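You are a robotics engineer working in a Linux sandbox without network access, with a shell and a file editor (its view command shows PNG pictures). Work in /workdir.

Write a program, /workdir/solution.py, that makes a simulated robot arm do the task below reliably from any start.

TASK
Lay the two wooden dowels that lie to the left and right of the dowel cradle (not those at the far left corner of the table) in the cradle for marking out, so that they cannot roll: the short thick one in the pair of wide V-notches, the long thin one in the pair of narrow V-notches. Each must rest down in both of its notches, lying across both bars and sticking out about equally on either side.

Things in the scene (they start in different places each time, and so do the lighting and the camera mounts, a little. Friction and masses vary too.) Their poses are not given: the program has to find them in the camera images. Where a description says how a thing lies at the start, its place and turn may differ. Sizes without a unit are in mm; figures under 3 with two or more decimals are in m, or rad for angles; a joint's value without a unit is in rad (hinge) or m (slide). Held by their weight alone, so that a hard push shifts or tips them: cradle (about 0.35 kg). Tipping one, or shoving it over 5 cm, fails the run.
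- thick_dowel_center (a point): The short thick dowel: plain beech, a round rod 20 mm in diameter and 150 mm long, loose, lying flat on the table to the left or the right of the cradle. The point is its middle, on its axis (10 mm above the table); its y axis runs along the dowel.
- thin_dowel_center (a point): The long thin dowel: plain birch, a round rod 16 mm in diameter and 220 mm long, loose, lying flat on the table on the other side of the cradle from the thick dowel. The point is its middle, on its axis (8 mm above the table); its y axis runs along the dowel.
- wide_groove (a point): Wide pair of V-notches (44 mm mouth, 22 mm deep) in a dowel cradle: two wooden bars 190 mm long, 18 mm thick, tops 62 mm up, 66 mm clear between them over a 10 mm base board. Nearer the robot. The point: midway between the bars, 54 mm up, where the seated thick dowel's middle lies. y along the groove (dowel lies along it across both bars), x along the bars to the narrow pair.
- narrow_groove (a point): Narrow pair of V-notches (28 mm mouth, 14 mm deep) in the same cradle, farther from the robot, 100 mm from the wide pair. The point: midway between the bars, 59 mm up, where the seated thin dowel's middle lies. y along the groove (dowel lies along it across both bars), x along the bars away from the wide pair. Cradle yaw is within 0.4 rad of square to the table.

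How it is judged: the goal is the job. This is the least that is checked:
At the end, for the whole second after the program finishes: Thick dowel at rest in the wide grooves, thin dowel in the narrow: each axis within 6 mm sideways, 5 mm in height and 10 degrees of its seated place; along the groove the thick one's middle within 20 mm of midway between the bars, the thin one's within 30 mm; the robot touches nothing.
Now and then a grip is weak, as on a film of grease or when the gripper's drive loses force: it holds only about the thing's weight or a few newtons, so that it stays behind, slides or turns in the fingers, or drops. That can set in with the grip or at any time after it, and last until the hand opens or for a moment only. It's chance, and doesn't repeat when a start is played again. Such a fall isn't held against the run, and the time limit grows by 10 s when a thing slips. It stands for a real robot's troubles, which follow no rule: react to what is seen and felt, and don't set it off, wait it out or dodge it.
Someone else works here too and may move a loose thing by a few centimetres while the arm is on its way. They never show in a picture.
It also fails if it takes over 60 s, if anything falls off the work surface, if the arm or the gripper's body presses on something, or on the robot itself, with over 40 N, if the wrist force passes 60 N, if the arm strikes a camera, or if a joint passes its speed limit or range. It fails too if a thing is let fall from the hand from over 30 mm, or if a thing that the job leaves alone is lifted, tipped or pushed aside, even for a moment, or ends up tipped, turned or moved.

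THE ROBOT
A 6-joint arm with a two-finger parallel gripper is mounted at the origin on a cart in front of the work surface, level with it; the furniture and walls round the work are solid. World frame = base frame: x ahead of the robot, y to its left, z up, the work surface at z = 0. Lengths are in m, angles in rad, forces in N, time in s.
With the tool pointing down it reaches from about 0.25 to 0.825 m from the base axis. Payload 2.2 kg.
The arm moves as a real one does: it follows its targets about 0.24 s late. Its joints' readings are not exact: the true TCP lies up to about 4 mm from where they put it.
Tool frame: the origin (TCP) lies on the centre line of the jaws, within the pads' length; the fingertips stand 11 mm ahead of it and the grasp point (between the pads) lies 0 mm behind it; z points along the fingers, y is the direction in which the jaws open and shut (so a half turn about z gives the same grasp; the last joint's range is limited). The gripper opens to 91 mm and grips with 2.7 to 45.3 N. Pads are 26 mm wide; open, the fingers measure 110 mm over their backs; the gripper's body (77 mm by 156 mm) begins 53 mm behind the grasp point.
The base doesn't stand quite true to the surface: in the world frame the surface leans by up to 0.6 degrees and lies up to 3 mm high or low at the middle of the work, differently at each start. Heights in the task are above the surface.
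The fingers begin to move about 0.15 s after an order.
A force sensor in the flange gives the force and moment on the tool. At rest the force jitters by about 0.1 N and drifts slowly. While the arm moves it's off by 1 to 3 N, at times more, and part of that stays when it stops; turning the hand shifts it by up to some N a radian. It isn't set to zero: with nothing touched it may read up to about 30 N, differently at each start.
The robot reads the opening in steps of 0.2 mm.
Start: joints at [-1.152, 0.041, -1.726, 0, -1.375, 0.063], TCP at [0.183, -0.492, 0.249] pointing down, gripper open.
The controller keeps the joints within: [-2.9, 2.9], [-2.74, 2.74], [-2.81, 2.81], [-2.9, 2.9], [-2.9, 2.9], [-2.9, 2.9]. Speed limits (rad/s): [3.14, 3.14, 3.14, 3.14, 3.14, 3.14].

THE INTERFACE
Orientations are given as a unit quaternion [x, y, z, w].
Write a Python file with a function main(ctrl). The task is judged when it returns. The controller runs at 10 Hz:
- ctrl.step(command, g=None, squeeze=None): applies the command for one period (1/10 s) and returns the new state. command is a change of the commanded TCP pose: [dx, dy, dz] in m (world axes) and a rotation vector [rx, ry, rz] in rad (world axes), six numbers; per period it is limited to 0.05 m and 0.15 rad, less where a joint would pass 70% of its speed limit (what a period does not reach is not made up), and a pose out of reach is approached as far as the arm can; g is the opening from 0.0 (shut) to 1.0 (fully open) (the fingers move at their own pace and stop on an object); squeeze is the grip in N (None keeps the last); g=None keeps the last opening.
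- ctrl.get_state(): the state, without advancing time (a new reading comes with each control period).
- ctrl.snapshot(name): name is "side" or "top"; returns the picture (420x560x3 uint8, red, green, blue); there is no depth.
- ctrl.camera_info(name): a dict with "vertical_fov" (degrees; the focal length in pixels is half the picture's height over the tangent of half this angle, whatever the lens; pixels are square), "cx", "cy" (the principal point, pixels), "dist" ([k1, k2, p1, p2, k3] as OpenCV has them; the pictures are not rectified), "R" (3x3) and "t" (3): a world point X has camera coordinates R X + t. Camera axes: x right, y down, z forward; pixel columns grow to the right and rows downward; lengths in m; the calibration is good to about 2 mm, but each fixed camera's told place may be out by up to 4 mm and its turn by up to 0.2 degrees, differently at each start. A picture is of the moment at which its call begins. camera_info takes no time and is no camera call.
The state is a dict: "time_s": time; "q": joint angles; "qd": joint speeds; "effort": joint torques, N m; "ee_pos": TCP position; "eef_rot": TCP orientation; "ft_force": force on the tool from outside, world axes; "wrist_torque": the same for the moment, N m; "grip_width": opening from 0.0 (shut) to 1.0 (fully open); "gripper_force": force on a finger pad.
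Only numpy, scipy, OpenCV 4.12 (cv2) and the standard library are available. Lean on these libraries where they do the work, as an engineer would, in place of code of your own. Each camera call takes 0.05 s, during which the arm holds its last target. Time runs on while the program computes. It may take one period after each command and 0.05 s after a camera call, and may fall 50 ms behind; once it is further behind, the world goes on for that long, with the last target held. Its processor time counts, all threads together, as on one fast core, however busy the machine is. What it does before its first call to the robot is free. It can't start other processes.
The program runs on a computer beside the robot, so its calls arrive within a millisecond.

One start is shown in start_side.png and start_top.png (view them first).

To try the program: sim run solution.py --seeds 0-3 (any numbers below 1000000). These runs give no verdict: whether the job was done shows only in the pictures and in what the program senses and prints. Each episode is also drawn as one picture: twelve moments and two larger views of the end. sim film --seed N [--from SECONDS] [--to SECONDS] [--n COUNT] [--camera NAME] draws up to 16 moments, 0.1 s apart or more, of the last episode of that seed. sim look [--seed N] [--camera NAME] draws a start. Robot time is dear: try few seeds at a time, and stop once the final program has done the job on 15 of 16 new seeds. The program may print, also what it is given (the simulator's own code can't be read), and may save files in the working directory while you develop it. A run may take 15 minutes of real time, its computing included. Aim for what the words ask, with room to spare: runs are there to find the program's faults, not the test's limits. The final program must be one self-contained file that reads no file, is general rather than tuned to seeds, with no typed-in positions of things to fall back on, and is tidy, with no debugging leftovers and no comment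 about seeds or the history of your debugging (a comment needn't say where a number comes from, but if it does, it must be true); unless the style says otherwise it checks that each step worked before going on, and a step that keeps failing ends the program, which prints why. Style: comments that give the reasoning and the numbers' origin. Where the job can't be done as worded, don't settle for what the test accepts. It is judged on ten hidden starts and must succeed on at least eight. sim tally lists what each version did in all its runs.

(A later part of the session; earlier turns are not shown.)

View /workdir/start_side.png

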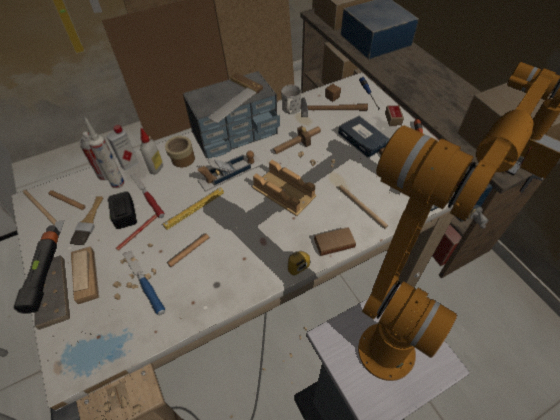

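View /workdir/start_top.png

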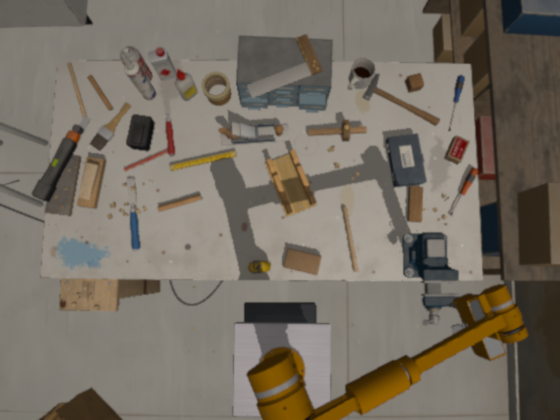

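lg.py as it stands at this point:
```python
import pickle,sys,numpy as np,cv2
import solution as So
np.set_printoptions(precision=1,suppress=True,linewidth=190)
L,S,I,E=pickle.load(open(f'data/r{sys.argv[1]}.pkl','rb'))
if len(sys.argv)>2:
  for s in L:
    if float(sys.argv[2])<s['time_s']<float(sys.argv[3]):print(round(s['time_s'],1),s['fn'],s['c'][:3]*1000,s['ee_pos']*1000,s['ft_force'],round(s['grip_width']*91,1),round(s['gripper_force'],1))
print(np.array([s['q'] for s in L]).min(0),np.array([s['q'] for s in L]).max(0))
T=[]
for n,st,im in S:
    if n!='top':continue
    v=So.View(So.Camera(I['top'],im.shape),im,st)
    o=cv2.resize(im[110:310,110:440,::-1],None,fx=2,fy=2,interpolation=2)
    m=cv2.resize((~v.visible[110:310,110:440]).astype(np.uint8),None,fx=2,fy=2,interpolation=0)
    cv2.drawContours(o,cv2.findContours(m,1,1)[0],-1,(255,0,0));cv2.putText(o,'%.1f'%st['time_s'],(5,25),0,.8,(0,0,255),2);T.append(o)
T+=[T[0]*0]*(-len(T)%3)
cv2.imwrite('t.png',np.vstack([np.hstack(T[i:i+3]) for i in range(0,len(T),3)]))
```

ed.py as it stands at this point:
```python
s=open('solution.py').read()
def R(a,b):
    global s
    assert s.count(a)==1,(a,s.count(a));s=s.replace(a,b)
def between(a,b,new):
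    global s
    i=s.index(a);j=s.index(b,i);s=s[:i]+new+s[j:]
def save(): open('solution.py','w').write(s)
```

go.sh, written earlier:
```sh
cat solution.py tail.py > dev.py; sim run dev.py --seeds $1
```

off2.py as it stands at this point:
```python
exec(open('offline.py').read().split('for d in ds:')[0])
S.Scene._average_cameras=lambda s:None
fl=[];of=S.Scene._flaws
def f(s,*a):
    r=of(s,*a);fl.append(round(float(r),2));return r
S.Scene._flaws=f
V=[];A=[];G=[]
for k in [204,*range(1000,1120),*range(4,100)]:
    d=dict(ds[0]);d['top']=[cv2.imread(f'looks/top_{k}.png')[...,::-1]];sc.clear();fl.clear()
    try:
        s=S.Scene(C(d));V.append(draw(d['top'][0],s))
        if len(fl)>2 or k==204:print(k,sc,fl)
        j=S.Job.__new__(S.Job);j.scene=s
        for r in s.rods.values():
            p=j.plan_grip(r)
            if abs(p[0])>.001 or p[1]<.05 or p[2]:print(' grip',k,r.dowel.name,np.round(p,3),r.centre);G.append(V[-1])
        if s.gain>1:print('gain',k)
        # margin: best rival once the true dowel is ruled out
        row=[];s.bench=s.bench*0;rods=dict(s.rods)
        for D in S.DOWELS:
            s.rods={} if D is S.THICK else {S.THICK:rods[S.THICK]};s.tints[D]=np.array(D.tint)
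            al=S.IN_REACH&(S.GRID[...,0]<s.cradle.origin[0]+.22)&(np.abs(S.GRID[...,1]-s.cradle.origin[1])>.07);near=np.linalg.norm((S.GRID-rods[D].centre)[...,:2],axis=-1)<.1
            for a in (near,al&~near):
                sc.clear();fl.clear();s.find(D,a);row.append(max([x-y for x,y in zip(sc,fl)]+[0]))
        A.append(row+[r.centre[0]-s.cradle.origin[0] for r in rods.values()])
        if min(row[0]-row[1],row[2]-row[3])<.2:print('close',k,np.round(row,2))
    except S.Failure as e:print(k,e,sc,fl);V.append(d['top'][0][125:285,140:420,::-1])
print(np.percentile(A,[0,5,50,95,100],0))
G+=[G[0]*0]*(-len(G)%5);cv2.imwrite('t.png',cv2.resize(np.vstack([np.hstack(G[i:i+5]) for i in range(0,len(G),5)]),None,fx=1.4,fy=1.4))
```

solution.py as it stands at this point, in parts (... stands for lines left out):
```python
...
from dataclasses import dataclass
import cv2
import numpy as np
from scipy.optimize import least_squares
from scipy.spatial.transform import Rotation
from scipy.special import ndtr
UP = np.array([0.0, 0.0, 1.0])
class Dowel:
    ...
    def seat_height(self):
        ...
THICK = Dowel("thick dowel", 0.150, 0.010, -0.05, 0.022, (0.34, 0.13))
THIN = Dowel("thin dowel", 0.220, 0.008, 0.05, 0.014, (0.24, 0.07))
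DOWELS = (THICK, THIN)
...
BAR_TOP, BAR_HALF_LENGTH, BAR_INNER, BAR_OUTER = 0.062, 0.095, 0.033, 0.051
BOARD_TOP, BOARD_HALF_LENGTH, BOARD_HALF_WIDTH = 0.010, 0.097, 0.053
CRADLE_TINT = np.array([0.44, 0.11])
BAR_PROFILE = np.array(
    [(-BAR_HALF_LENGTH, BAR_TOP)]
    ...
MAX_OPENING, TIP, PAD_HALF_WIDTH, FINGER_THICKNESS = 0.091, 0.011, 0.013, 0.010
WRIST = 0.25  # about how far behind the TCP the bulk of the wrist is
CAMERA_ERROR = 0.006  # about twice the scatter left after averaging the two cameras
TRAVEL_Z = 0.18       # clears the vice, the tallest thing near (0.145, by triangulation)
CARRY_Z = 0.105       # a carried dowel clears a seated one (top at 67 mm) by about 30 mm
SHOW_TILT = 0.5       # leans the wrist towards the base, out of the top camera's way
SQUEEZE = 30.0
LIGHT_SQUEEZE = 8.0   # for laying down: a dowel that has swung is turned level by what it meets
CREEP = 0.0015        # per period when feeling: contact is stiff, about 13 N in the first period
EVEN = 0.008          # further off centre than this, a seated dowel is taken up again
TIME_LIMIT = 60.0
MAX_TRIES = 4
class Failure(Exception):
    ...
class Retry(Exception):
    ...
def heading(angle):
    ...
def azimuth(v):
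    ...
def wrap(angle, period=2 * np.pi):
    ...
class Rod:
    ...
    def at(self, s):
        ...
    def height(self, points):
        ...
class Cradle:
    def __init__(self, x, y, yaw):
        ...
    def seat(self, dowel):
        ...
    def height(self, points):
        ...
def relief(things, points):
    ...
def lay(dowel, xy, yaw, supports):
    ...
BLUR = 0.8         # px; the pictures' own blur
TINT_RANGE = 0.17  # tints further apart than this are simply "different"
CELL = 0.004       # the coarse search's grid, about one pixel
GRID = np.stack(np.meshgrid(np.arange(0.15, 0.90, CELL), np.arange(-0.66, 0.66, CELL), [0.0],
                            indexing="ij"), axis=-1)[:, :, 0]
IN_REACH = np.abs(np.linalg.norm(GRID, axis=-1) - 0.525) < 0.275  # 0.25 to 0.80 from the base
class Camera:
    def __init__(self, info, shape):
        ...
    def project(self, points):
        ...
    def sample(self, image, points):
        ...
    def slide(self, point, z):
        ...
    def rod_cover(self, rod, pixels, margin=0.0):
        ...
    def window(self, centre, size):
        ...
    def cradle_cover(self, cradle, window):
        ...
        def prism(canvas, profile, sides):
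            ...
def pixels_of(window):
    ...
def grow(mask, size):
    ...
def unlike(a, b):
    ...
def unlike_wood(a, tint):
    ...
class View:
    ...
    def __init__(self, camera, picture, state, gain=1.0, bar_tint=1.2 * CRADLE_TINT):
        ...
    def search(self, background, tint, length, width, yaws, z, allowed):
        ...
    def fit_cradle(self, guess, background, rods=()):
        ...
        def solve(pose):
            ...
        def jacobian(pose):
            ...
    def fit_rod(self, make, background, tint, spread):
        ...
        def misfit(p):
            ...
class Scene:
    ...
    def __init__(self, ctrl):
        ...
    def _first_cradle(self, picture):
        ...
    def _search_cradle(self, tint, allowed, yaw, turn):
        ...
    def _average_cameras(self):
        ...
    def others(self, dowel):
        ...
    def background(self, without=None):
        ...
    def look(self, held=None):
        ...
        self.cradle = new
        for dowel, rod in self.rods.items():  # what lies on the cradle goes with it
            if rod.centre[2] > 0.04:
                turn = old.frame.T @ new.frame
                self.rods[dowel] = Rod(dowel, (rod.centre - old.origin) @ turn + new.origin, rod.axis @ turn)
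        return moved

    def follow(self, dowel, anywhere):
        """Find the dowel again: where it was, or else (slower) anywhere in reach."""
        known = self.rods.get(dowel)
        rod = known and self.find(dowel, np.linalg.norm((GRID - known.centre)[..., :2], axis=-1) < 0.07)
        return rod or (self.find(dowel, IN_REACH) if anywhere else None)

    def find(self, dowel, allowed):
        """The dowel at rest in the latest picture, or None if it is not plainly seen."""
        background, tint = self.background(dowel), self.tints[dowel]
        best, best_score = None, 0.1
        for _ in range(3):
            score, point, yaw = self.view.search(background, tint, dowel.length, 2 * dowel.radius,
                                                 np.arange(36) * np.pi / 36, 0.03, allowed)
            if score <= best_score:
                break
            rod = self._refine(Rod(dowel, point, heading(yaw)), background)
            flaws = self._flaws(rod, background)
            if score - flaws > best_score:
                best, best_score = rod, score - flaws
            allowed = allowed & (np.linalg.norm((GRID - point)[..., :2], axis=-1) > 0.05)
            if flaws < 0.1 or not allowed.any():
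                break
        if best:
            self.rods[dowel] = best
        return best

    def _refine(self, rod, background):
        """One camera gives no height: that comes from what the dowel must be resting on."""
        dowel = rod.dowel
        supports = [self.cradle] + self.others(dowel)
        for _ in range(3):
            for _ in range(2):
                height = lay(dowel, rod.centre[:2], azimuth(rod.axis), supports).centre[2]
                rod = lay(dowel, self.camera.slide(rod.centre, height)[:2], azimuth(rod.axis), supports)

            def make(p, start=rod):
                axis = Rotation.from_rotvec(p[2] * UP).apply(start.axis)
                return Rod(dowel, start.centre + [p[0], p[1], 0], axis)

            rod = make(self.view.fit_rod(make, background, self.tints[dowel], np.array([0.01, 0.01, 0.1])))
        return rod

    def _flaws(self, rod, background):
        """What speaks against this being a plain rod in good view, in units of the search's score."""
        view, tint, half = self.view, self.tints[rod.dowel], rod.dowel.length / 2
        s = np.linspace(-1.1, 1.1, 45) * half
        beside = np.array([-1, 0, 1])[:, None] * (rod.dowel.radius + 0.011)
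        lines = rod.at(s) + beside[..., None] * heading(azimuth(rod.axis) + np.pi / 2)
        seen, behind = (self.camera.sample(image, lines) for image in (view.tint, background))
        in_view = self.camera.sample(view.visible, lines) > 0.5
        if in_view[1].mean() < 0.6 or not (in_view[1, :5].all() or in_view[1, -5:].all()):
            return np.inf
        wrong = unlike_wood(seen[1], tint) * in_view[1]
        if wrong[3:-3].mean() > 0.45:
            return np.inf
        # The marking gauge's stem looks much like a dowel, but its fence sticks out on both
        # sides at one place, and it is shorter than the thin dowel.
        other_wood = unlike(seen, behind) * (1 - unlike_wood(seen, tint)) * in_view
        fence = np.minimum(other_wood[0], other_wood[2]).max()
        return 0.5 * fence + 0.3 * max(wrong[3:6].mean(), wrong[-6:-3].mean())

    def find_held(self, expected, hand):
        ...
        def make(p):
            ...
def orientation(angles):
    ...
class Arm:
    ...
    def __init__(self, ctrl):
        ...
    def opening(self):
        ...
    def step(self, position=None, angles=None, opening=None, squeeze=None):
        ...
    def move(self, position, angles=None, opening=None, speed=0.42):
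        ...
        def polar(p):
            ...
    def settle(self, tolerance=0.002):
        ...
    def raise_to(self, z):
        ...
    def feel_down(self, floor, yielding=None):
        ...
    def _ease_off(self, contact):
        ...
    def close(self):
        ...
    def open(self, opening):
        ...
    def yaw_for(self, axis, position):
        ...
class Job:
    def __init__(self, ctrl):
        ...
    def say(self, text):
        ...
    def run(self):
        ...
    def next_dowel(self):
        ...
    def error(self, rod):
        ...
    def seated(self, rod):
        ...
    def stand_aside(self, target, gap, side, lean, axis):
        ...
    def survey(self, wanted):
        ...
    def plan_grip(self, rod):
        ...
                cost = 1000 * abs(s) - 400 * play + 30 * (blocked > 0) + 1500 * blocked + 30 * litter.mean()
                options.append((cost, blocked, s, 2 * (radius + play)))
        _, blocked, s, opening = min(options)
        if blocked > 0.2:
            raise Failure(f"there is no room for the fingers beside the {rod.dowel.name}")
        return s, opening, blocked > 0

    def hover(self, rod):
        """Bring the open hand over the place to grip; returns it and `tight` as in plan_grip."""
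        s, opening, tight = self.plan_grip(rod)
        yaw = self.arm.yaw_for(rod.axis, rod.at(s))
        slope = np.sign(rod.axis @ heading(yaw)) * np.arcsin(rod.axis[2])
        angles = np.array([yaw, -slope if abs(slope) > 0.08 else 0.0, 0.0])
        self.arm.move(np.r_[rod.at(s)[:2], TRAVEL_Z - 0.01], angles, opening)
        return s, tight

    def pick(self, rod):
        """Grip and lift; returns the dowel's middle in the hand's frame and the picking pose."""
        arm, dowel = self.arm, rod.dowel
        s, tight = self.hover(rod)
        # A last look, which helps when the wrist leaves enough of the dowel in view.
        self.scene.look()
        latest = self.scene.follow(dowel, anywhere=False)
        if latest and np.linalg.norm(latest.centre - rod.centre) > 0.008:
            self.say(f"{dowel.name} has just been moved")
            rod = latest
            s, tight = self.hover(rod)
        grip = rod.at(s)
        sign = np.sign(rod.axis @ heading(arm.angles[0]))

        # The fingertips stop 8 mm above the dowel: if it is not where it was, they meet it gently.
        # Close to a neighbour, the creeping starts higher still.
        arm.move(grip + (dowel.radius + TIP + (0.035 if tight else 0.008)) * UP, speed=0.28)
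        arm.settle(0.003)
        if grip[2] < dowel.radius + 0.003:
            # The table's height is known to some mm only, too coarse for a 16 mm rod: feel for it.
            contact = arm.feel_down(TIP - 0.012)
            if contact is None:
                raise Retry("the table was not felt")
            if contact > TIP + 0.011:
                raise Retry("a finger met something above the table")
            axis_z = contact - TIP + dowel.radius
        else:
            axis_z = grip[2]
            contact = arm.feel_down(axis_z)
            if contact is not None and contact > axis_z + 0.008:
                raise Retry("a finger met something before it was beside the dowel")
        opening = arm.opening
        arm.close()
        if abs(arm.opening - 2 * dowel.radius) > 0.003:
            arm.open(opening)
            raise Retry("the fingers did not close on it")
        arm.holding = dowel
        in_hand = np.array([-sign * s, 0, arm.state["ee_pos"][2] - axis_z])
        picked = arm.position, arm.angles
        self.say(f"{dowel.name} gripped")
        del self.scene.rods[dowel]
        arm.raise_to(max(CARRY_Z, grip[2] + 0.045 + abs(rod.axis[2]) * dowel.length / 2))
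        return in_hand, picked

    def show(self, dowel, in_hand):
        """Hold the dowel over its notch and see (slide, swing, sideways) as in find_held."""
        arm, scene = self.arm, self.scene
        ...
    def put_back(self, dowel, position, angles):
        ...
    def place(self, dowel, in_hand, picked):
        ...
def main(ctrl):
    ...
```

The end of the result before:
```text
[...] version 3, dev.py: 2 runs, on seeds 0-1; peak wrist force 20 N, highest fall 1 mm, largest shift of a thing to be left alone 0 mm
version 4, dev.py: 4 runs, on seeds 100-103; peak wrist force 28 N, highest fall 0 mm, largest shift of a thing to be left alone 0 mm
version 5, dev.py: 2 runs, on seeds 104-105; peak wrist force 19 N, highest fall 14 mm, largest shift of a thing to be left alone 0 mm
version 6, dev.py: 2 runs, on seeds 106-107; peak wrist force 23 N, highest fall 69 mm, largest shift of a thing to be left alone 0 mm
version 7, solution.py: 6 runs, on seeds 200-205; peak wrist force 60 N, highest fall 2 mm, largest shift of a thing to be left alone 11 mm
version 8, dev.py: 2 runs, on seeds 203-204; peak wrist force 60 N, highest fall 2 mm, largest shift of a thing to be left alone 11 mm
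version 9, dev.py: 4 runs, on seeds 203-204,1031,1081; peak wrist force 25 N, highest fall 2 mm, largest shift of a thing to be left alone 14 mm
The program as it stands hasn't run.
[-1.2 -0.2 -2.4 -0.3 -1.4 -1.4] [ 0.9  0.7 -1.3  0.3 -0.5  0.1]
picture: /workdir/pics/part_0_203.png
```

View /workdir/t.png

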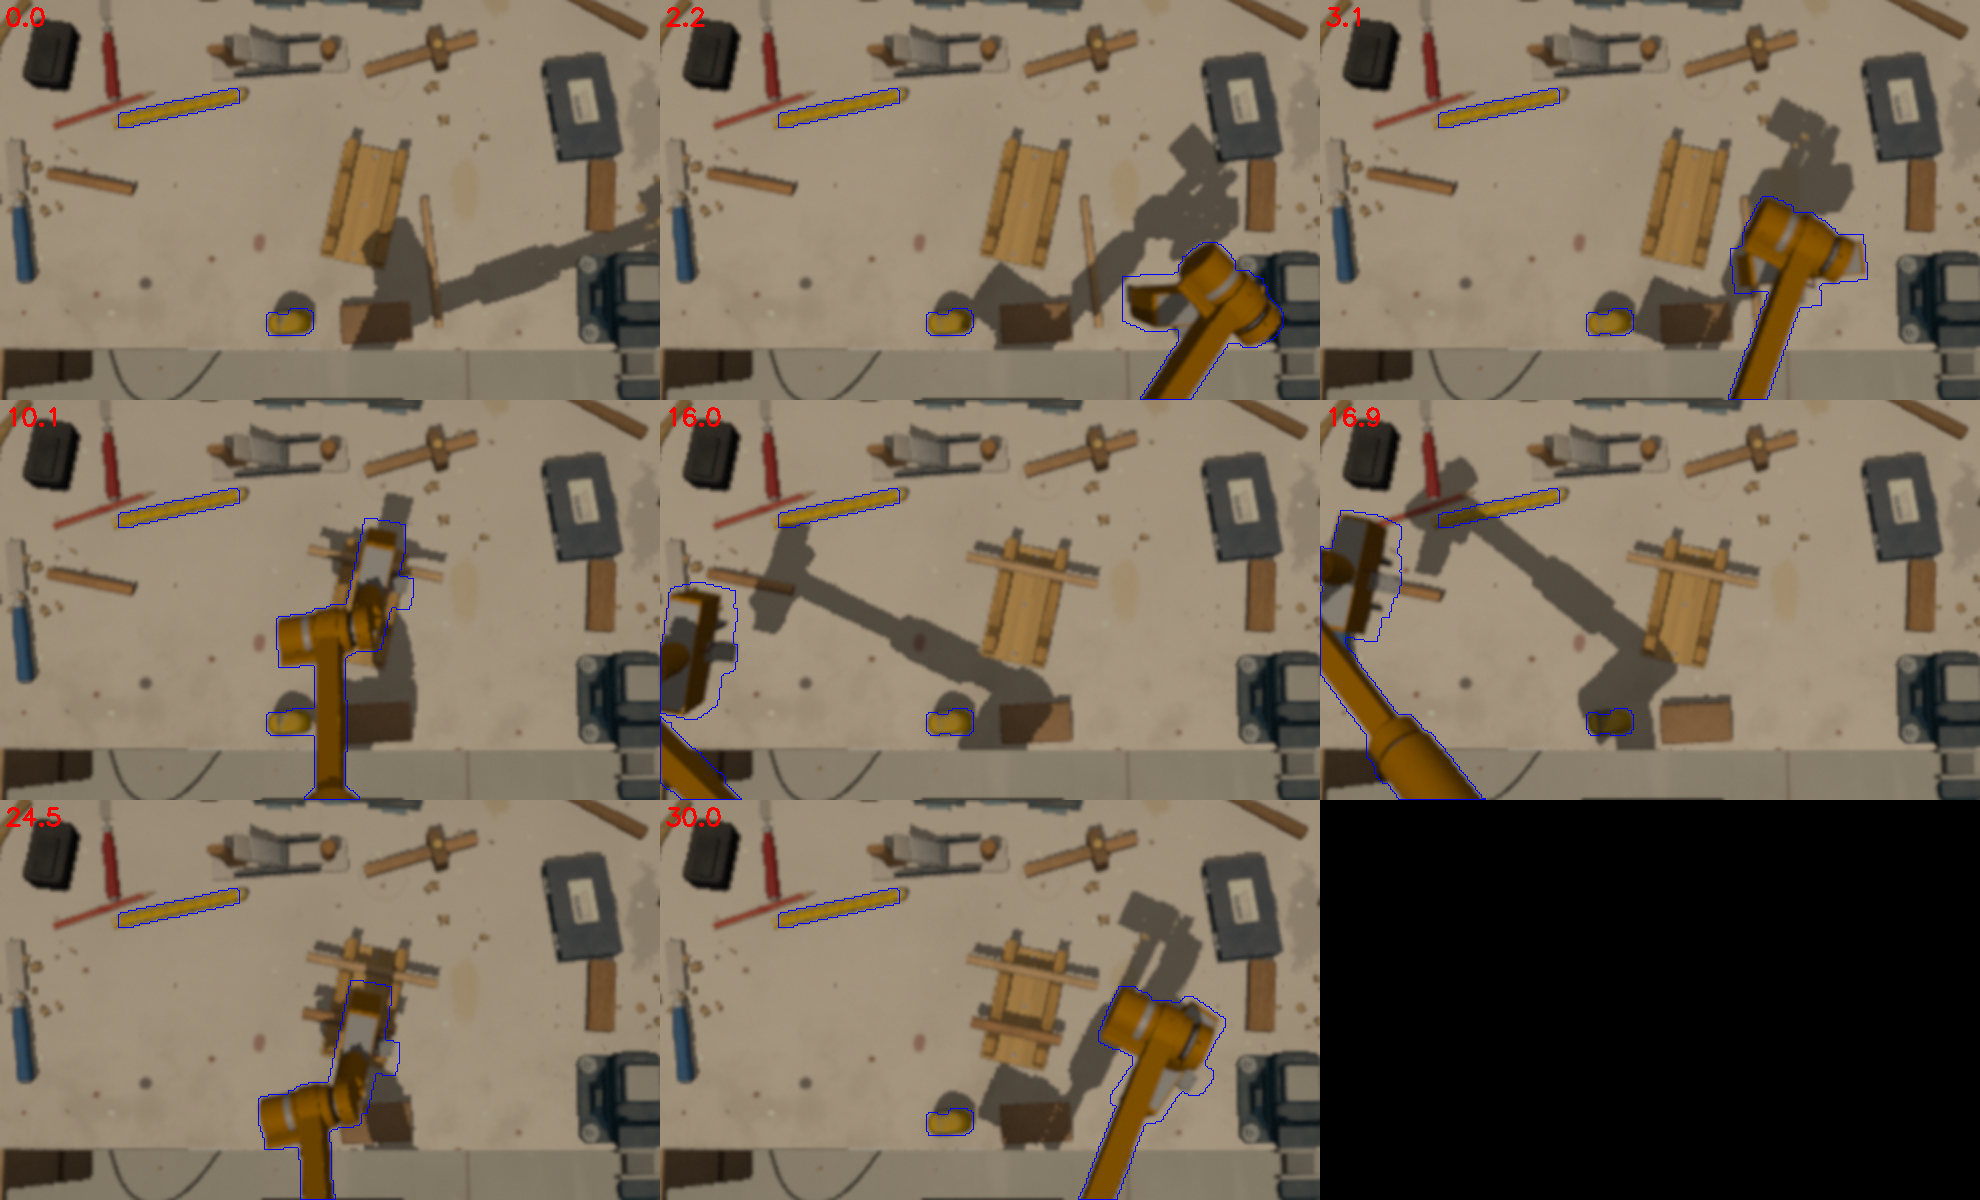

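```bash
cd /workdir; cat > df.py <<'E'
import cv2,numpy as np,pickle,sys
o=[]
for f in sys.argv[1:]:
    L,S,I,_=pickle.load(open(f'data/r{f}.pkl','rb'))
    t=lambda im:np.log((im[...,0]+3.)/(im[...,2]+3.))
    a,b=t(S[0][2]),t(S[-1][2]);d=np.clip((b-a)*250+128,0,255).astype(np.uint8)
    o.append(cv2.resize(d[90:300,100:460],None,fx=2.6,fy=2.6))
o+=[o[0]*0]*(len(o)%2)
cv2.imwrite('t.png',np.vstack([np.hstack(o[i:i+2]) for i in range(0,len(o),2)]))
E
python3 df.py 28329_4630 28354_4631 28328_4634 28330_4633; python3 lg.py 28354_4631 32 35.6 >l.txt; cat l.txt;python3 df.py 28329_4630 28354_4631 28328_4634 28330_4633
```

View /workdir/t.png

```text
32.1 feel_down/pick [ 0.   0.  -1.5] [ 660.1 -235.8   22.7] [ 2.2  1.  -3. ] 55.9 0.0
32.2 feel_down/pick [ 0.   0.  -1.5] [ 660.1 -235.8   21.2] [ 1.1  1.5 -3.5] 55.9 0.0
32.3 feel_down/pick [ 0.   0.  -1.5] [ 660.1 -235.8   19.7] [ 1.1  0.6 -3.7] 55.9 0.0
32.4 feel_down/pick [ 0.   0.  -1.5] [ 660.1 -235.8   18.2] [ 0.8  1.  -3.7] 55.9 0.0
32.5 feel_down/pick [ 0.   0.  -1.5] [ 660.1 -235.8   16.7] [ 1.1  0.1 -3.9] 55.9 0.0
32.6 feel_down/pick [ 0.   0.  -1.5] [ 660.1 -235.8   15.2] [ 0.6 -0.1 -3.8] 55.9 0.0
32.7 feel_down/pick [ 0.   0.  -1.5] [ 660.1 -235.8   13.7] [ 2.   0.4 -3.6] 55.9 0.0
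32.8 feel_down/pick [ 0.   0.  -1.5] [ 660.1 -235.8   12.9] [0.3 0.6 5. ] 55.9 4.2
32.9 _ease_off/feel_down [0.  0.  9.9] [ 660.1 -235.8   12.9] [-0.3  1.   7.2] 55.9 5.5
33.0 _ease_off/feel_down [0. 0. 0.] [ 660.1 -235.8   12.9] [-0.1  0.3  7.2] 55.9 5.5
33.1 _ease_off/feel_down [0. 0. 0.] [ 660.1 -235.8   12.9] [0.1 0.5 5.1] 55.9 4.4
33.2 _ease_off/feel_down [0. 0. 0.] [ 660.1 -235.8   13. ] [0.9 0.2 0.7] 55.9 2.2
33.3 _ease_off/feel_down [0. 0. 0.] [ 659.6 -235.7   13.1] [ 2.1  0.  -4.2] 55.9 0.0
33.4 _ease_off/feel_down [ 0.  0. -4.] [ 659.2 -235.5   14.2] [ 1.7  0.1 -4.6] 55.9 0.0
33.5 close/pick [0. 0. 0.] [ 659.4 -235.6   14.8] [ 1.5 -0.1 -4.9] 55.9 0.0
33.6 close/pick [0. 0. 0.] [ 659.4 -235.6   14.8] [ 2.  -0.2 -5.5] 53.5 0.0
33.7 close/pick [0. 0. 0.] [ 659.4 -235.6   14.8] [ 1.7  0.1 -4.9] 44.1 0.0
33.8 close/pick [0. 0. 0.] [ 659.4 -235.6   14.8] [ 1.7 -0.1 -4.5] 33.2 0.0
33.9 close/pick [0. 0. 0.] [ 659.4 -235.6   14.8] [ 1.7  0.3 -4.7] 22.0 0.1
34.0 close/pick [0. 0. 0.] [ 659.4 -235.6   14.8] [ 2.  -0.1 -4.4] 15.3 29.9
34.1 close/pick [0. 0. 0.] [ 659.4 -235.6   14.8] [ 1.6 -0.1 -4.6] 15.3 29.9
34.2 move/raise_to [ 0.  -0.   7.6] [ 659.4 -235.6   14.8] [ 1.4  0.3 -4.6] 15.3 29.9
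34.3 move/raise_to [ 0.   0.  15.2] [ 659.7 -235.7   16. ] [ 1.9  0.4 -4.8] 15.3 29.9
34.4 move/raise_to [ 0.   0.  22.8] [ 658.7 -235.4   22.2] [ 2.5  1.2 -5.3] 15.3 29.9
34.5 move/raise_to [ 0.   0.  22.8] [ 656.9 -235.    34.8] [ 0.3  1.1 -6.5] 15.3 29.9
34.6 move/raise_to [ 0.   0.  15.2] [ 658.7 -235.6   55. ] [ 2.2  0.4 -6.7] 15.3 29.9
34.7 move/raise_to [0.  0.  7.6] [ 660.4 -236.1   75.7] [ 1.3  0.7 -6. ] 15.3 29.9
34.8 move/show [0.9 9.6 0. ] [ 661.  -236.2   90.8] [ 1.9 -0.7 -4.8] 15.3 29.9
34.9 move/show [ 1.3 19.1  0. ] [ 661.8 -233.8   99.9] [ 1.   0.9 -5.5] 15.3 29.9
35.0 move/show [ 1.  28.4  0. ] [ 664.  -225.   107.1] [ 1.8 -1.4 -3.8] 15.3 29.9
35.1 move/show [-0.5 37.5  0. ] [ 664.7 -207.1  107.9] [ 2.  -1.2 -3.6] 15.3 29.9
35.2 move/show [-2.6 36.9  0. ] [ 665.3 -181.   108.1] [ 1.6 -1.2 -4.6] 15.3 29.9
35.3 move/show [-4.7 36.2  0. ] [ 665.3 -148.9  108.6] [ 2.  -0.3 -5.5] 15.3 29.9
35.4 move/show [-6.6 35.4  0. ] [ 663.5 -114.1  109. ] [ 2.   1.3 -4.1] 15.3 29.9
35.5 move/show [-8.5 34.5  0. ] [659.7 -78.7 109.3] [ 3.3  0.2 -4.8] 15.3 29.9
35.6 move/show [-10.3  33.5   0. ] [653.9 -43.5 109.5] [ 1.3  0.9 -4.9] 15.3 29.9
[-1.2 -0.1 -2.3 -0.5 -1.4 -1.2] [ 1.   0.7 -1.3  0.3 -0.6  2.6]
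```

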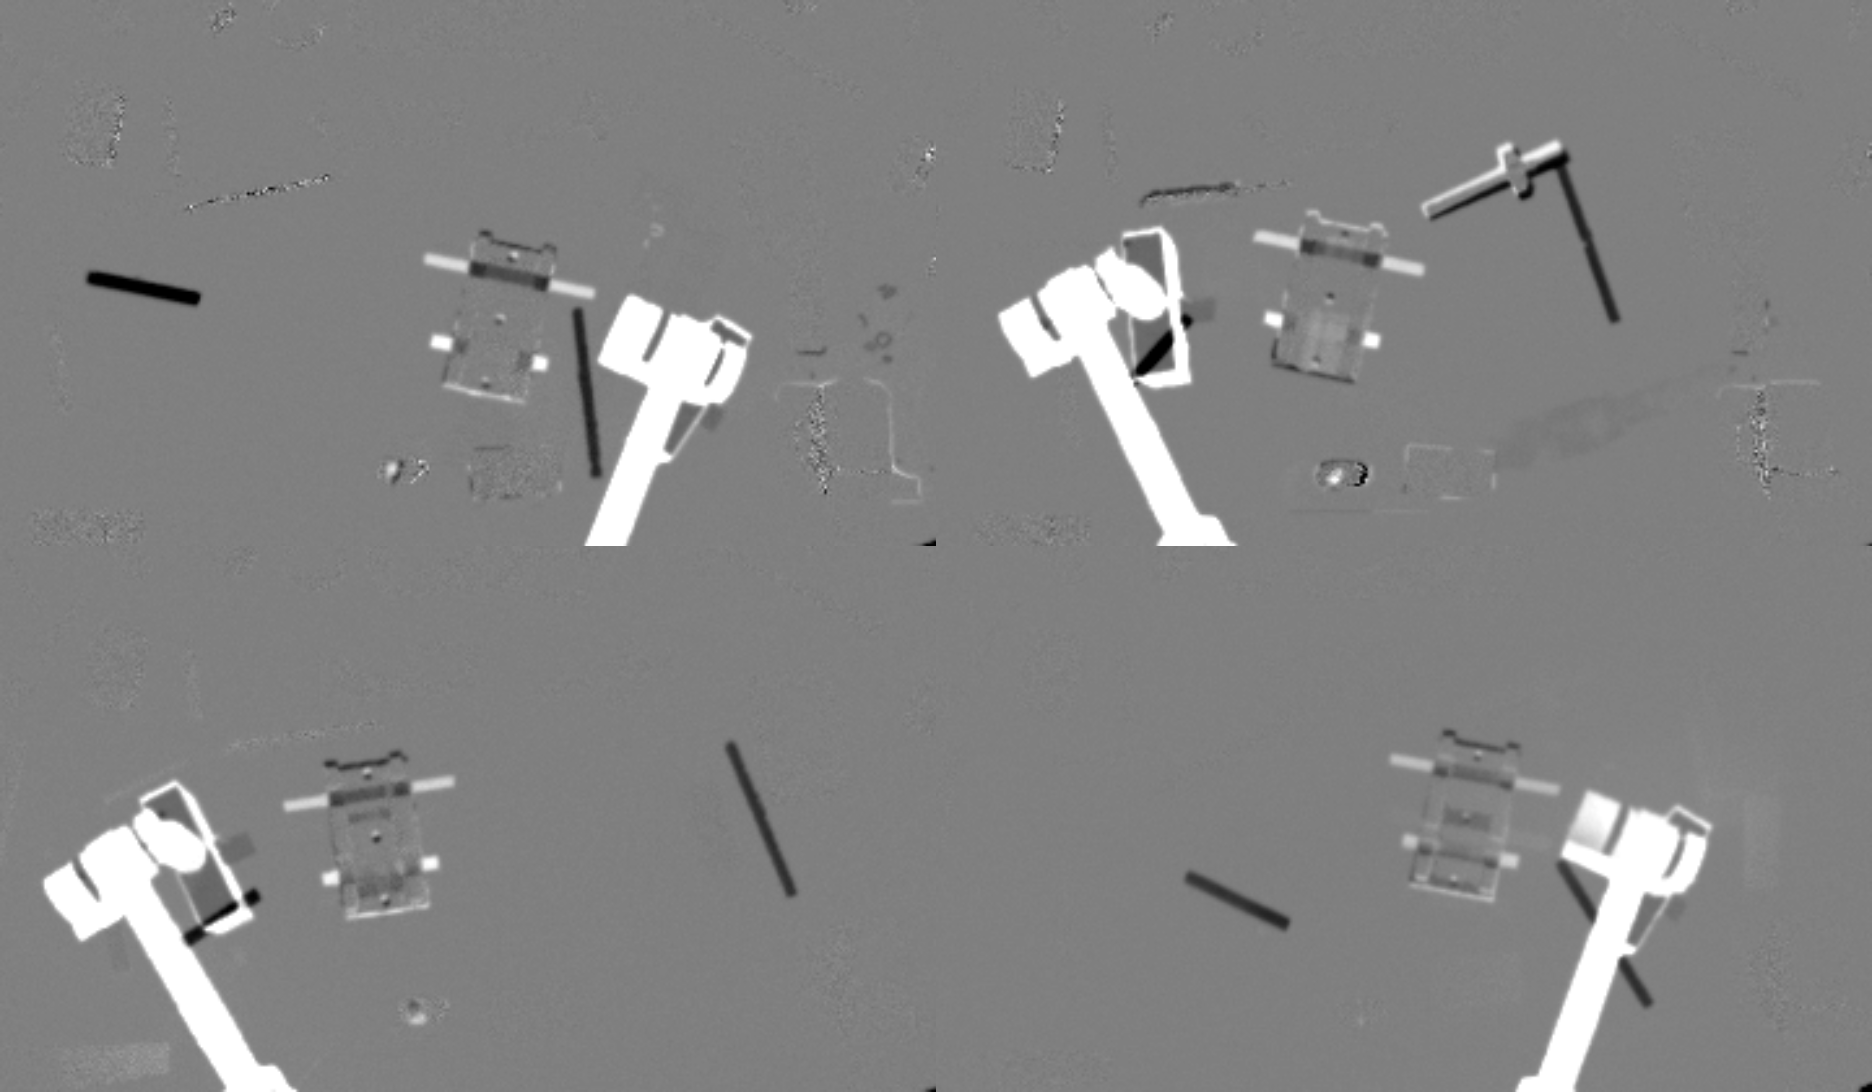

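```bash
cd /workdir; sim film --seed 204 --from 32.6 --to 35.2 --n 12 --camera side; python3 - <<'E'
import cv2,numpy as np,pickle,solution as So
np.set_printoptions(precision=3,suppress=True)
L,S,I,_=pickle.load(open('data/r28354_4631.pkl','rb'))
class C:
    i=-1
    def snapshot(s,n):s.i+=1;return S[s.i][2]
    def get_state(s):return S[max(s.i,0)][1]
    def camera_info(s,n):return I[n]
sc=So.Scene(C());r=sc.rods[So.THIN];o=[]
for k in (0,1,9,len(S)-1):
    n,st,im=S[k];cam=sc.camera if n=='top' else So.Camera(I[n],im.shape);print(k,n,st['time_s'])
    u=cam.project(r.at(.04)).astype(int);a=cv2.resize(np.clip(im[u[1]-45:u[1]+50,u[0]-45:u[0]+45,::-1]*1.4,0,255).astype(np.uint8),None,fx=5.4,fy=5.4,interpolation=2)
    for p in (cam.project(r.at(np.array([-.11,0,.11])))-u+45.5)*5.4:cv2.circle(a,tuple(p.astype(int)),3,(0,0,255),-1)
    o.append(a)
cv2.imwrite('t.png',np.hstack(o))
E
ls -t pics | head -1
```

View /workdir/t.png

```text
picture: /workdir/pics/part_1_204.png
0 top 0.0
1 side 0.2083
9 top 29.5
16 top 55.8
part_1_204.png
```

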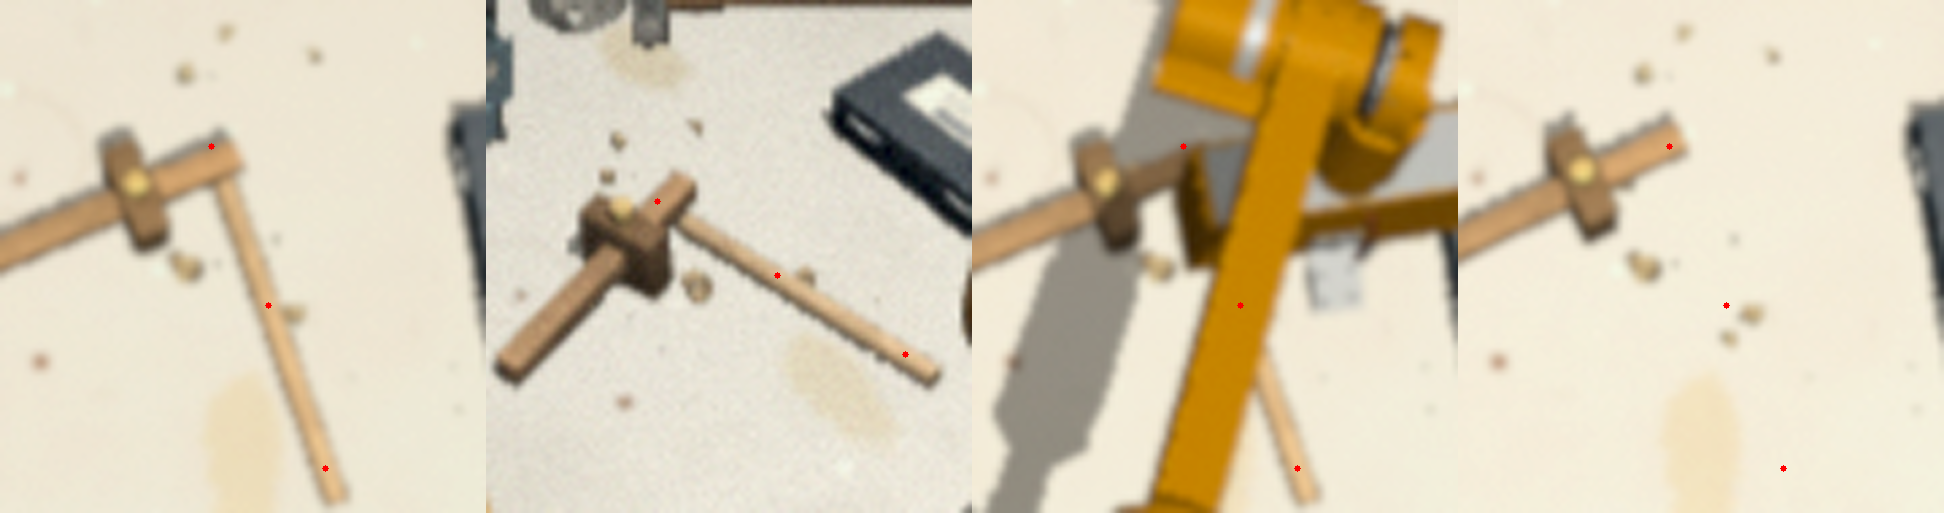

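```bash
cd /workdir; python3 - <<'E'
from ed import *
R("def follow(self, dowel, anywhere):","def follow(self, dowel, anywhere, least_seen=0.6):")
R("""        rod = known and self.find(dowel, np.linalg.norm((GRID - known.centre)[..., :2], axis=-1) < 0.07)
""","""        rod = None
        if known:
            near = np.linalg.norm((GRID - known.centre)[..., :2], axis=-1) < 0.07
            rod = self.find(dowel, near, least_seen)
""")
R('''    def find(self, dowel, allowed):
        """The dowel at rest in the latest picture, or None if it is not plainly seen."""''','''    def find(self, dowel, allowed, least_seen=0.6):
        """The dowel at rest in the latest picture; None unless an end and this share of it show."""''')
R("flaws = self._flaws(rod, background)","flaws = self._flaws(rod, background, least_seen)")
R("""        for _ in range(3):
            for _ in range(2):
                height""","""        for turn in range(3):
            if turn == 1:
                rod = self._slide_to_free_end(rod, background)
            for _ in range(2):
                height""")
between("    def _flaws(self","        # The marking gauge's stem",'''    def _profiles(self, rod, s, background):
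        """Along one side, the axis and the other side: (in view, unlike the dowel, new wood)."""
        beside = np.array([-1, 0, 1])[:, None] * (rod.dowel.radius + 0.011)
        lines = rod.at(s) + beside[..., None] * heading(azimuth(rod.axis) + np.pi / 2)
        seen, behind = (self.camera.sample(image, lines) for image in (self.view.tint, background))
        in_view = self.camera.sample(self.view.visible, lines) > 0.5
        wrong = unlike_wood(seen, self.tints[rod.dowel])
        return in_view, wrong * in_view, unlike(seen, behind) * (1 - wrong) * in_view

    def _slide_to_free_end(self, rod, background):
        """Where one end meets other wood the fit can slide onto that, leaving bare rod over."""
        half = rod.dowel.length / 2
        s = np.arange(-half - 0.05, half + 0.05, 0.002)
        _, wrong, wood = self._profiles(rod, s, background)
        bare_rod = wood[1] * (1 - np.maximum(wood[0], wood[2]))
        shifts = np.arange(-16, 17) * 0.002
        inside = np.abs(s - shifts[:, None]) < half
        gain = inside @ (bare_rod - wrong[1])
        if gain.max() - gain[16] < 3:  # less than 6 mm of rod: leave it to the fit
            return rod
        return Rod(rod.dowel, rod.at(shifts[gain.argmax()]), rod.axis)

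    def _flaws(self, rod, background, least_seen):
        """What speaks against this being a plain rod in good view, in units of the search's score."""
        s = np.linspace(-0.55, 0.55, 45) * rod.dowel.length
        (_, in_view, _), (_, wrong, _), wood = self._profiles(rod, s, background)
        if in_view.mean() < least_seen or not (in_view[:5].all() or in_view[-5:].all()):
            return np.inf
        if wrong[3:-3].sum() > 0.45 * in_view[3:-3].sum():
            return np.inf
''')
R("""        other_wood = unlike(seen, behind) * (1 - unlike_wood(seen, tint)) * in_view
        fence = np.minimum(other_wood[0], other_wood[2]).max()""","""        fence = np.minimum(wood[0], wood[2]).max()""")
R("self.scene.follow(dowel, anywhere=False)","self.scene.follow(dowel, anywhere=False, least_seen=0.3)")
R("    def hover(self, rod):",'''    def way_out(self, rod):
        """How to draw the dowel along the table first, if an end may lie under a neighbour's edge."""
        across = heading(azimuth(rod.axis) + np.pi / 2)

        def crowded(end, beyond):
            s = end * (rod.dowel.length / 2 + np.linspace(-0.010, beyond, 12))
            t = np.linspace(-1, 1, 9) * (rod.dowel.radius + 0.010)
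            points = (rod.at(s)[:, None] + t[:, None] * across) * [1, 1, 0]
            return (self.scene.camera.sample(self.scene.solid, points).max() > 0.5
                    or self.scene.cradle.height(points).max() > 0)

        for end in (-1, 1):
            if rod.centre[2] < rod.dowel.radius + 0.003 and crowded(end, 0.015) and not crowded(-end, 0.035):
                return -end * 0.025 * rod.axis
        return None

    def hover(self, rod):''')
R("""        del self.scene.rods[dowel]
""","""        del self.scene.rods[dowel]
        way_out = self.way_out(rod)
        if way_out is not None:
            self.say(f"{dowel.name} ends at a neighbour; drawing it away before lifting")
            arm.move(arm.position + way_out + 0.001 * UP, speed=0.08)
            arm.settle(0.004)
""")
save()
E
python3 - <<'E'
import cv2,numpy as np,pickle,solution as So,glob
np.set_printoptions(precision=3,suppress=True)
for f in ('28354_4631','28329_4630','28328_4634','28330_4633','27000_3010'):
    L,S,I,_=pickle.load(open(f'data/r{f}.pkl','rb'))
    class C:
        i=-1
        def snapshot(s,n):s.i+=1;return S[s.i][2]
        def get_state(s):return S[max(s.i,0)][1]
        def camera_info(s,n):return I[n]
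    c=C();sc=So.Scene(c);j=So.Job.__new__(So.Job);j.scene=sc;r0=dict(sc.rods)
    print(f,[(r.centre,j.way_out(r),j.plan_grip(r)[:2]) for r in r0.values()])
    for k in range(2,len(S)):
        p=S[k][1]['ee_pos']
        for d,r in r0.items():
            if np.hypot(*(p-r.centre)[:2])<.08 and p[2]>.15:
                c.i=k-1;sc.rods=dict(r0);sc.look();n=sc.follow(d,False,.3);print('   last look',round(S[k][1]['time_s'],1),d.name,n and ((n.centre-r.centre)*1e3).round(1))
E
sed -i 's/if abs(p\[0\])>.001 or/if j.way_out(r) is not None:print(" way out",k,r.dowel.name);G.append(V[-1])\n            if abs(p[0])>.001 or/' off2.py; OMP_NUM_THREADS=1 OPENBLAS_NUM_THREADS=1 python3 off2.py
```

View /workdir/t.png

```text
28354_4631 [(array([0.484, 0.328, 0.01 ]), None, (np.float64(0.0), 0.06)), (array([ 0.659, -0.236,  0.008]), array([-0.024, -0.008, -0.   ]), (np.float64(0.0), 0.056))]
   last look 4.9 thick dowel [-1.2  2.2  0. ]
   last look 13.6 thick dowel [-2.7  0.7  0. ]
   last look 29.5 thin dowel [-8.4 -0.2  0. ]
   last look 41.6 thick dowel None
   last look 42.0 thick dowel None
   last look 55.8 thick dowel None
28329_4630 [(array([0.57, 0.42, 0.01]), None, (np.float64(0.0), 0.06)), (array([ 0.438, -0.158,  0.008]), None, (np.float64(0.0), 0.056))]
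   last look 3.1 thin dowel [-0.2 -1.1  0. ]
   last look 16.9 thick dowel [-11.3  20.8   0. ]
   last look 30.0 thin dowel None
28328_4634 [(array([0.442, 0.359, 0.01 ]), None, (np.float64(0.0), 0.06)), (array([ 0.582, -0.365,  0.008]), None, (np.float64(0.0), 0.044))]
   last look 3.9 thick dowel [-0.6  0.4  0. ]
   last look 4.7 thick dowel [-0.3  0.5  0. ]
   last look 19.6 thin dowel [-0.7  0.1  0. ]
   last look 32.8 thick dowel None
28330_4633 [(array([0.479, 0.238, 0.01 ]), None, (np.float64(0.0), 0.06)), (array([ 0.431, -0.24 ,  0.008]), None, (np.float64(0.0), 0.056))]
   last look 3.6 thin dowel [-0.5 -0.1  0. ]
   last look 16.7 thick dowel [-0.  -0.1  0. ]
   last look 17.7 thick dowel [-0.1 -0.2  0. ]
   last look 30.4 thin dowel None
27000_3010 [(array([0.484, 0.328, 0.01 ]), None, (np.float64(0.0), 0.06)), (array([ 0.659, -0.236,  0.008]), array([-0.024, -0.008, -0.   ]), (np.float64(0.0), 0.056))]
   last look 2.7 thin dowel None
   last look 3.1 thin dowel None
204 [0.91, 0.88, 0.68] [0.0, 0.01]
 way out 204 thin dowel
1018 [0.91, 0.83, 0.69, 0.65] [0.01, 0.71, 0.01]
 grip 1031 thin dowel [0.    0.044 0.   ] [ 0.61  -0.363  0.008]
1057 [0.89, 0.84, 0.67, 0.65] [0.01, 0.6, 0.0]
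gain 1081
 way out 1084 thin dowel
 grip 79 thin dowel [0.    0.044 0.   ] [0.444 0.414 0.008]
93 [0.78, 0.84, 0.76, 0.62, 0.1] [0.03, 0.19, 0.59]
[[ 0.5    0.     0.51   0.    -0.252 -0.272]
 [ 0.628  0.     0.63   0.    -0.22  -0.178]
 [ 0.81   0.13   0.81   0.05  -0.065 -0.059]
 [ 0.902  0.4    0.91   0.19   0.051  0.073]
 [ 0.98   0.5    0.95   0.25   0.114  0.145]]
```

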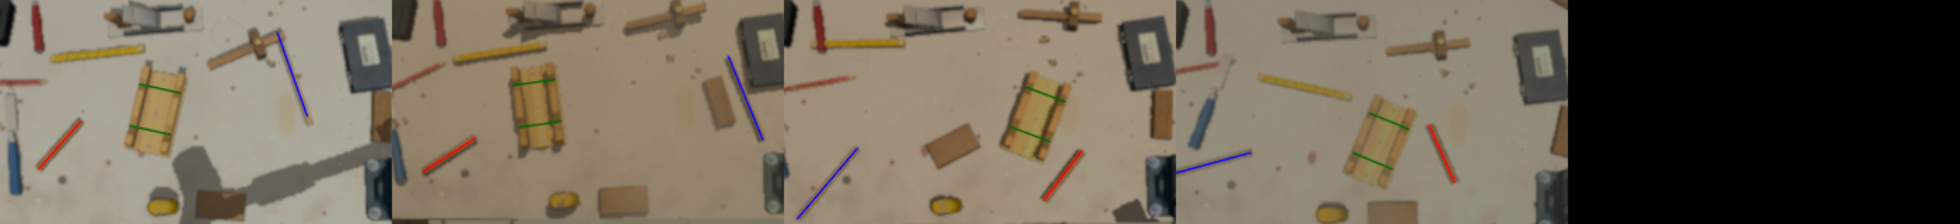

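```bash
cd /workdir; cat > p204.py <<'E'
import cv2,numpy as np,pickle,solution as So,glob
np.set_printoptions(precision=2,suppress=True,linewidth=220)
L,S,I,_=pickle.load(open('data/r28354_4631.pkl','rb'))
class C:
    i=-1
    def snapshot(s,n):s.i+=1;return S[s.i][2]
    def get_state(s):return S[max(s.i,0)][1]
    def camera_info(s,n):return I[n]
o=So.Scene._slide_to_free_end
def f(s,rod,bg):
    r=o(s,rod,bg)
    if rod.dowel is So.THIN:
        x=np.r_[np.arange(-.15,-.09,.004),np.arange(.07,.13,.004)];v,w,wd=s._profiles(rod,x,bg);print(rod.centre*1e3,r.centre*1e3,rod.axis);print(w[1]);print(wd)
    return r
So.Scene._slide_to_free_end=f
sc=So.Scene(C());print(sc.rods[So.THIN].centre*1e3)
E
python3 p204.py
```

```text
[ 720.44 -126.66    8.  ] [ 720.44 -126.66    8.  ] [-0.4   0.92  0.  ]
[1.   1.   1.   1.   1.   1.   1.   1.   1.   1.   1.   1.   0.65 0.02 0.02 0.01 0.02 0.01 0.01 0.01 0.02 0.01 0.01 0.02 0.82 1.   1.   1.   1.   1.  ]
[[0.   0.   0.   0.   0.   0.   0.   0.   0.   0.   0.   0.   0.   0.   0.   0.   0.   0.   0.   0.   0.   0.   0.   0.   0.   0.   0.   0.   0.   0.  ]
 [0.   0.   0.   0.   0.   0.   0.   0.   0.   0.   0.   0.   0.07 0.98 0.98 0.99 0.98 0.99 0.99 0.99 0.98 0.99 0.99 0.98 0.02 0.   0.   0.   0.   0.  ]
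 [0.   0.   0.   0.   0.   0.   0.   0.   0.   0.   0.   0.   0.   0.   0.   0.   0.   0.   0.   0.   0.   0.   0.   0.   0.   0.   0.   0.   0.   0.  ]]
[ 658.7  -235.93    8.  ] [ 639.64 -241.98    8.  ] [0.95 0.3  0.  ]
[1.   1.   1.   1.   0.93 0.06 0.   0.   0.   0.   0.   0.   0.   0.   0.   0.   0.01 0.   0.01 0.01 0.02 0.02 0.02 0.02 0.03 0.24 1.   1.   1.   1.  ]
[[0.   0.   0.   0.   0.   0.   0.   0.   0.   0.   0.   0.   0.   0.   0.   0.   0.   0.   0.   0.   0.   0.   0.   0.   0.   0.   0.   0.   0.   0.  ]
 [0.   0.   0.   0.   0.01 0.94 1.   1.   1.   1.   1.   1.   1.   1.   1.   1.   0.99 1.   0.99 0.99 0.98 0.98 0.98 0.98 0.97 0.48 0.   0.   0.   0.  ]
 [0.   0.   0.   0.   0.   0.   0.   0.   0.   0.   0.   0.   0.   0.   0.   0.   0.   0.   0.   0.16 0.99 0.99 0.99 0.98 0.97 0.03 0.   0.   0.   0.  ]]
[ 658.69 -235.93    8.  ]
```

```bash
cd /workdir; python3 - <<'E'
from ed import *
R("""        for turn in range(3):
            if turn == 1:
                rod = self._slide_to_free_end(rod, background)
""","""        for _ in range(3):
""")
R("np.array([0.01, 0.01, 0.1])))\n        return rod\n","np.array([0.01, 0.01, 0.1])))\n        return self._slide_to_free_end(rod, background)\n")
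save()
E
python3 p204.py | tail -1; python3 - <<'E'
s=open('/workdir/off2.py').read()
s=s.replace("V=[];A=[];G=[]","""V=[];A=[];G=[];os_=S.Scene._slide_to_free_end;SL=[]
def sl(s,r,b):
    n=os_(s,r,b);n.slid=np.linalg.norm(n.centre-r.centre);return n
S.Scene._slide_to_free_end=sl""").replace("        if s.gain>1","        for r in s.rods.values():\n            if r.slid:print(' slid',k,r.dowel.name,round(r.slid,3))\n        if s.gain>1")
open('/workdir/off2.py','w').write(s)
E
OMP_NUM_THREADS=1 OPENBLAS_NUM_THREADS=1 python3 off2.py; sh go.sh 203,204; sim tally | tail -3
```

```text
[ 639.63 -241.98    8.  ]
204 [0.91, 0.88, 0.68] [0.0, 0.0]
 way out 204 thin dowel
 slid 204 thin dowel 0.02
1018 [0.91, 0.83, 0.69, 0.65] [0.01, 0.71, 0.01]
 grip 1031 thin dowel [0.    0.044 0.   ] [ 0.61  -0.363  0.008]
1057 [0.89, 0.84, 0.67, 0.65] [0.01, 0.6, 0.0]
gain 1081
 way out 1084 thin dowel
 grip 79 thin dowel [0.    0.044 0.   ] [0.444 0.414 0.008]
93 [0.78, 0.84, 0.76, 0.62, 0.1] [0.03, 0.19, 0.59]
[[ 0.5    0.     0.51   0.    -0.252 -0.272]
 [ 0.628  0.     0.63   0.    -0.22  -0.178]
 [ 0.81   0.14   0.81   0.05  -0.065 -0.059]
 [ 0.902  0.4    0.91   0.19   0.051  0.073]
 [ 0.98   0.5    0.95   0.25   0.114  0.145]]
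seed 203: ran (31.92 s, 1.97 s of it while the program computed)
  peaks (forces smoothed over 0.04 s; joint_speed as a share of its limit): {'wrist_N': 20.26, 'joint_speed': 0.34}; upsets: ['thick_dowel was moved 23 mm at 16.7 s']
  printed:
      7.7 s  thin dowel gripped
     10.1 s  thin dowel is held -1.8 mm off its middle, swung -0.5 degrees; camera and arm differ by 0.8 mm
     13.6 s  thin dowel let go
     16.9 s  thick dowel has just been moved
     22.1 s  thick dowel gripped
     24.9 s  thick dowel is held -1.7 mm off its middle, swung -1.2 degrees; camera and arm differ by 0.9 mm
     28.7 s  thick dowel let go
     30.3 s  thick dowel is seen seated: 0.4 mm sideways, 0.1 mm along, 0.0 degrees off
     30.3 s  thin dowel is seen seated: 0.6 mm sideways, 0.1 mm along, 0.1 degrees off
    log 31257_5009
seed 204: ran (34.22 s, 2.27 s of it while the program computed)
  peaks (forces smoothed over 0.04 s; joint_speed as a share of its limit): {'wrist_N': 12.8, 'joint_speed': 0.54}
  printed:
      9.5 s  thick dowel gripped
     11.8 s  thick dowel is held -1.8 mm off its middle, swung -2.7 degrees; camera and arm differ by 1.7 mm
     15.8 s  thick dowel let go
     24.4 s  thin dowel gripped
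     24.4 s  thin dowel ends at a neighbour; drawing it away before lifting
     27.5 s  thin dowel is held -13.2 mm off its middle, swung 0.1 degrees; camera and arm differ by 1.4 mm
     31.0 s  thin dowel let go
     32.6 s  thick dowel is seen seated: 0.6 mm sideways, -2.0 mm along, 0.2 degrees off
     32.6 s  thin dowel is seen seated: 0.8 mm sideways, -0.9 mm along, 0.2 degrees off
    log 31256_5010
seed 203 drawn, picture: /workdir/pics/film_33_203.png
seed 204 drawn, picture: /workdir/pics/film_33_204.png
2 run
version 9, dev.py: 4 runs, on seeds 203-204,1031,1081; peak wrist force 25 N, highest fall 2 mm, largest shift of a thing to be left alone 14 mm
version 10, dev.py: 2 runs, on seeds 203-204; peak wrist force 20 N, highest fall 0 mm, largest shift of a thing to be left alone 0 mm
The program as it stands hasn't run.
```

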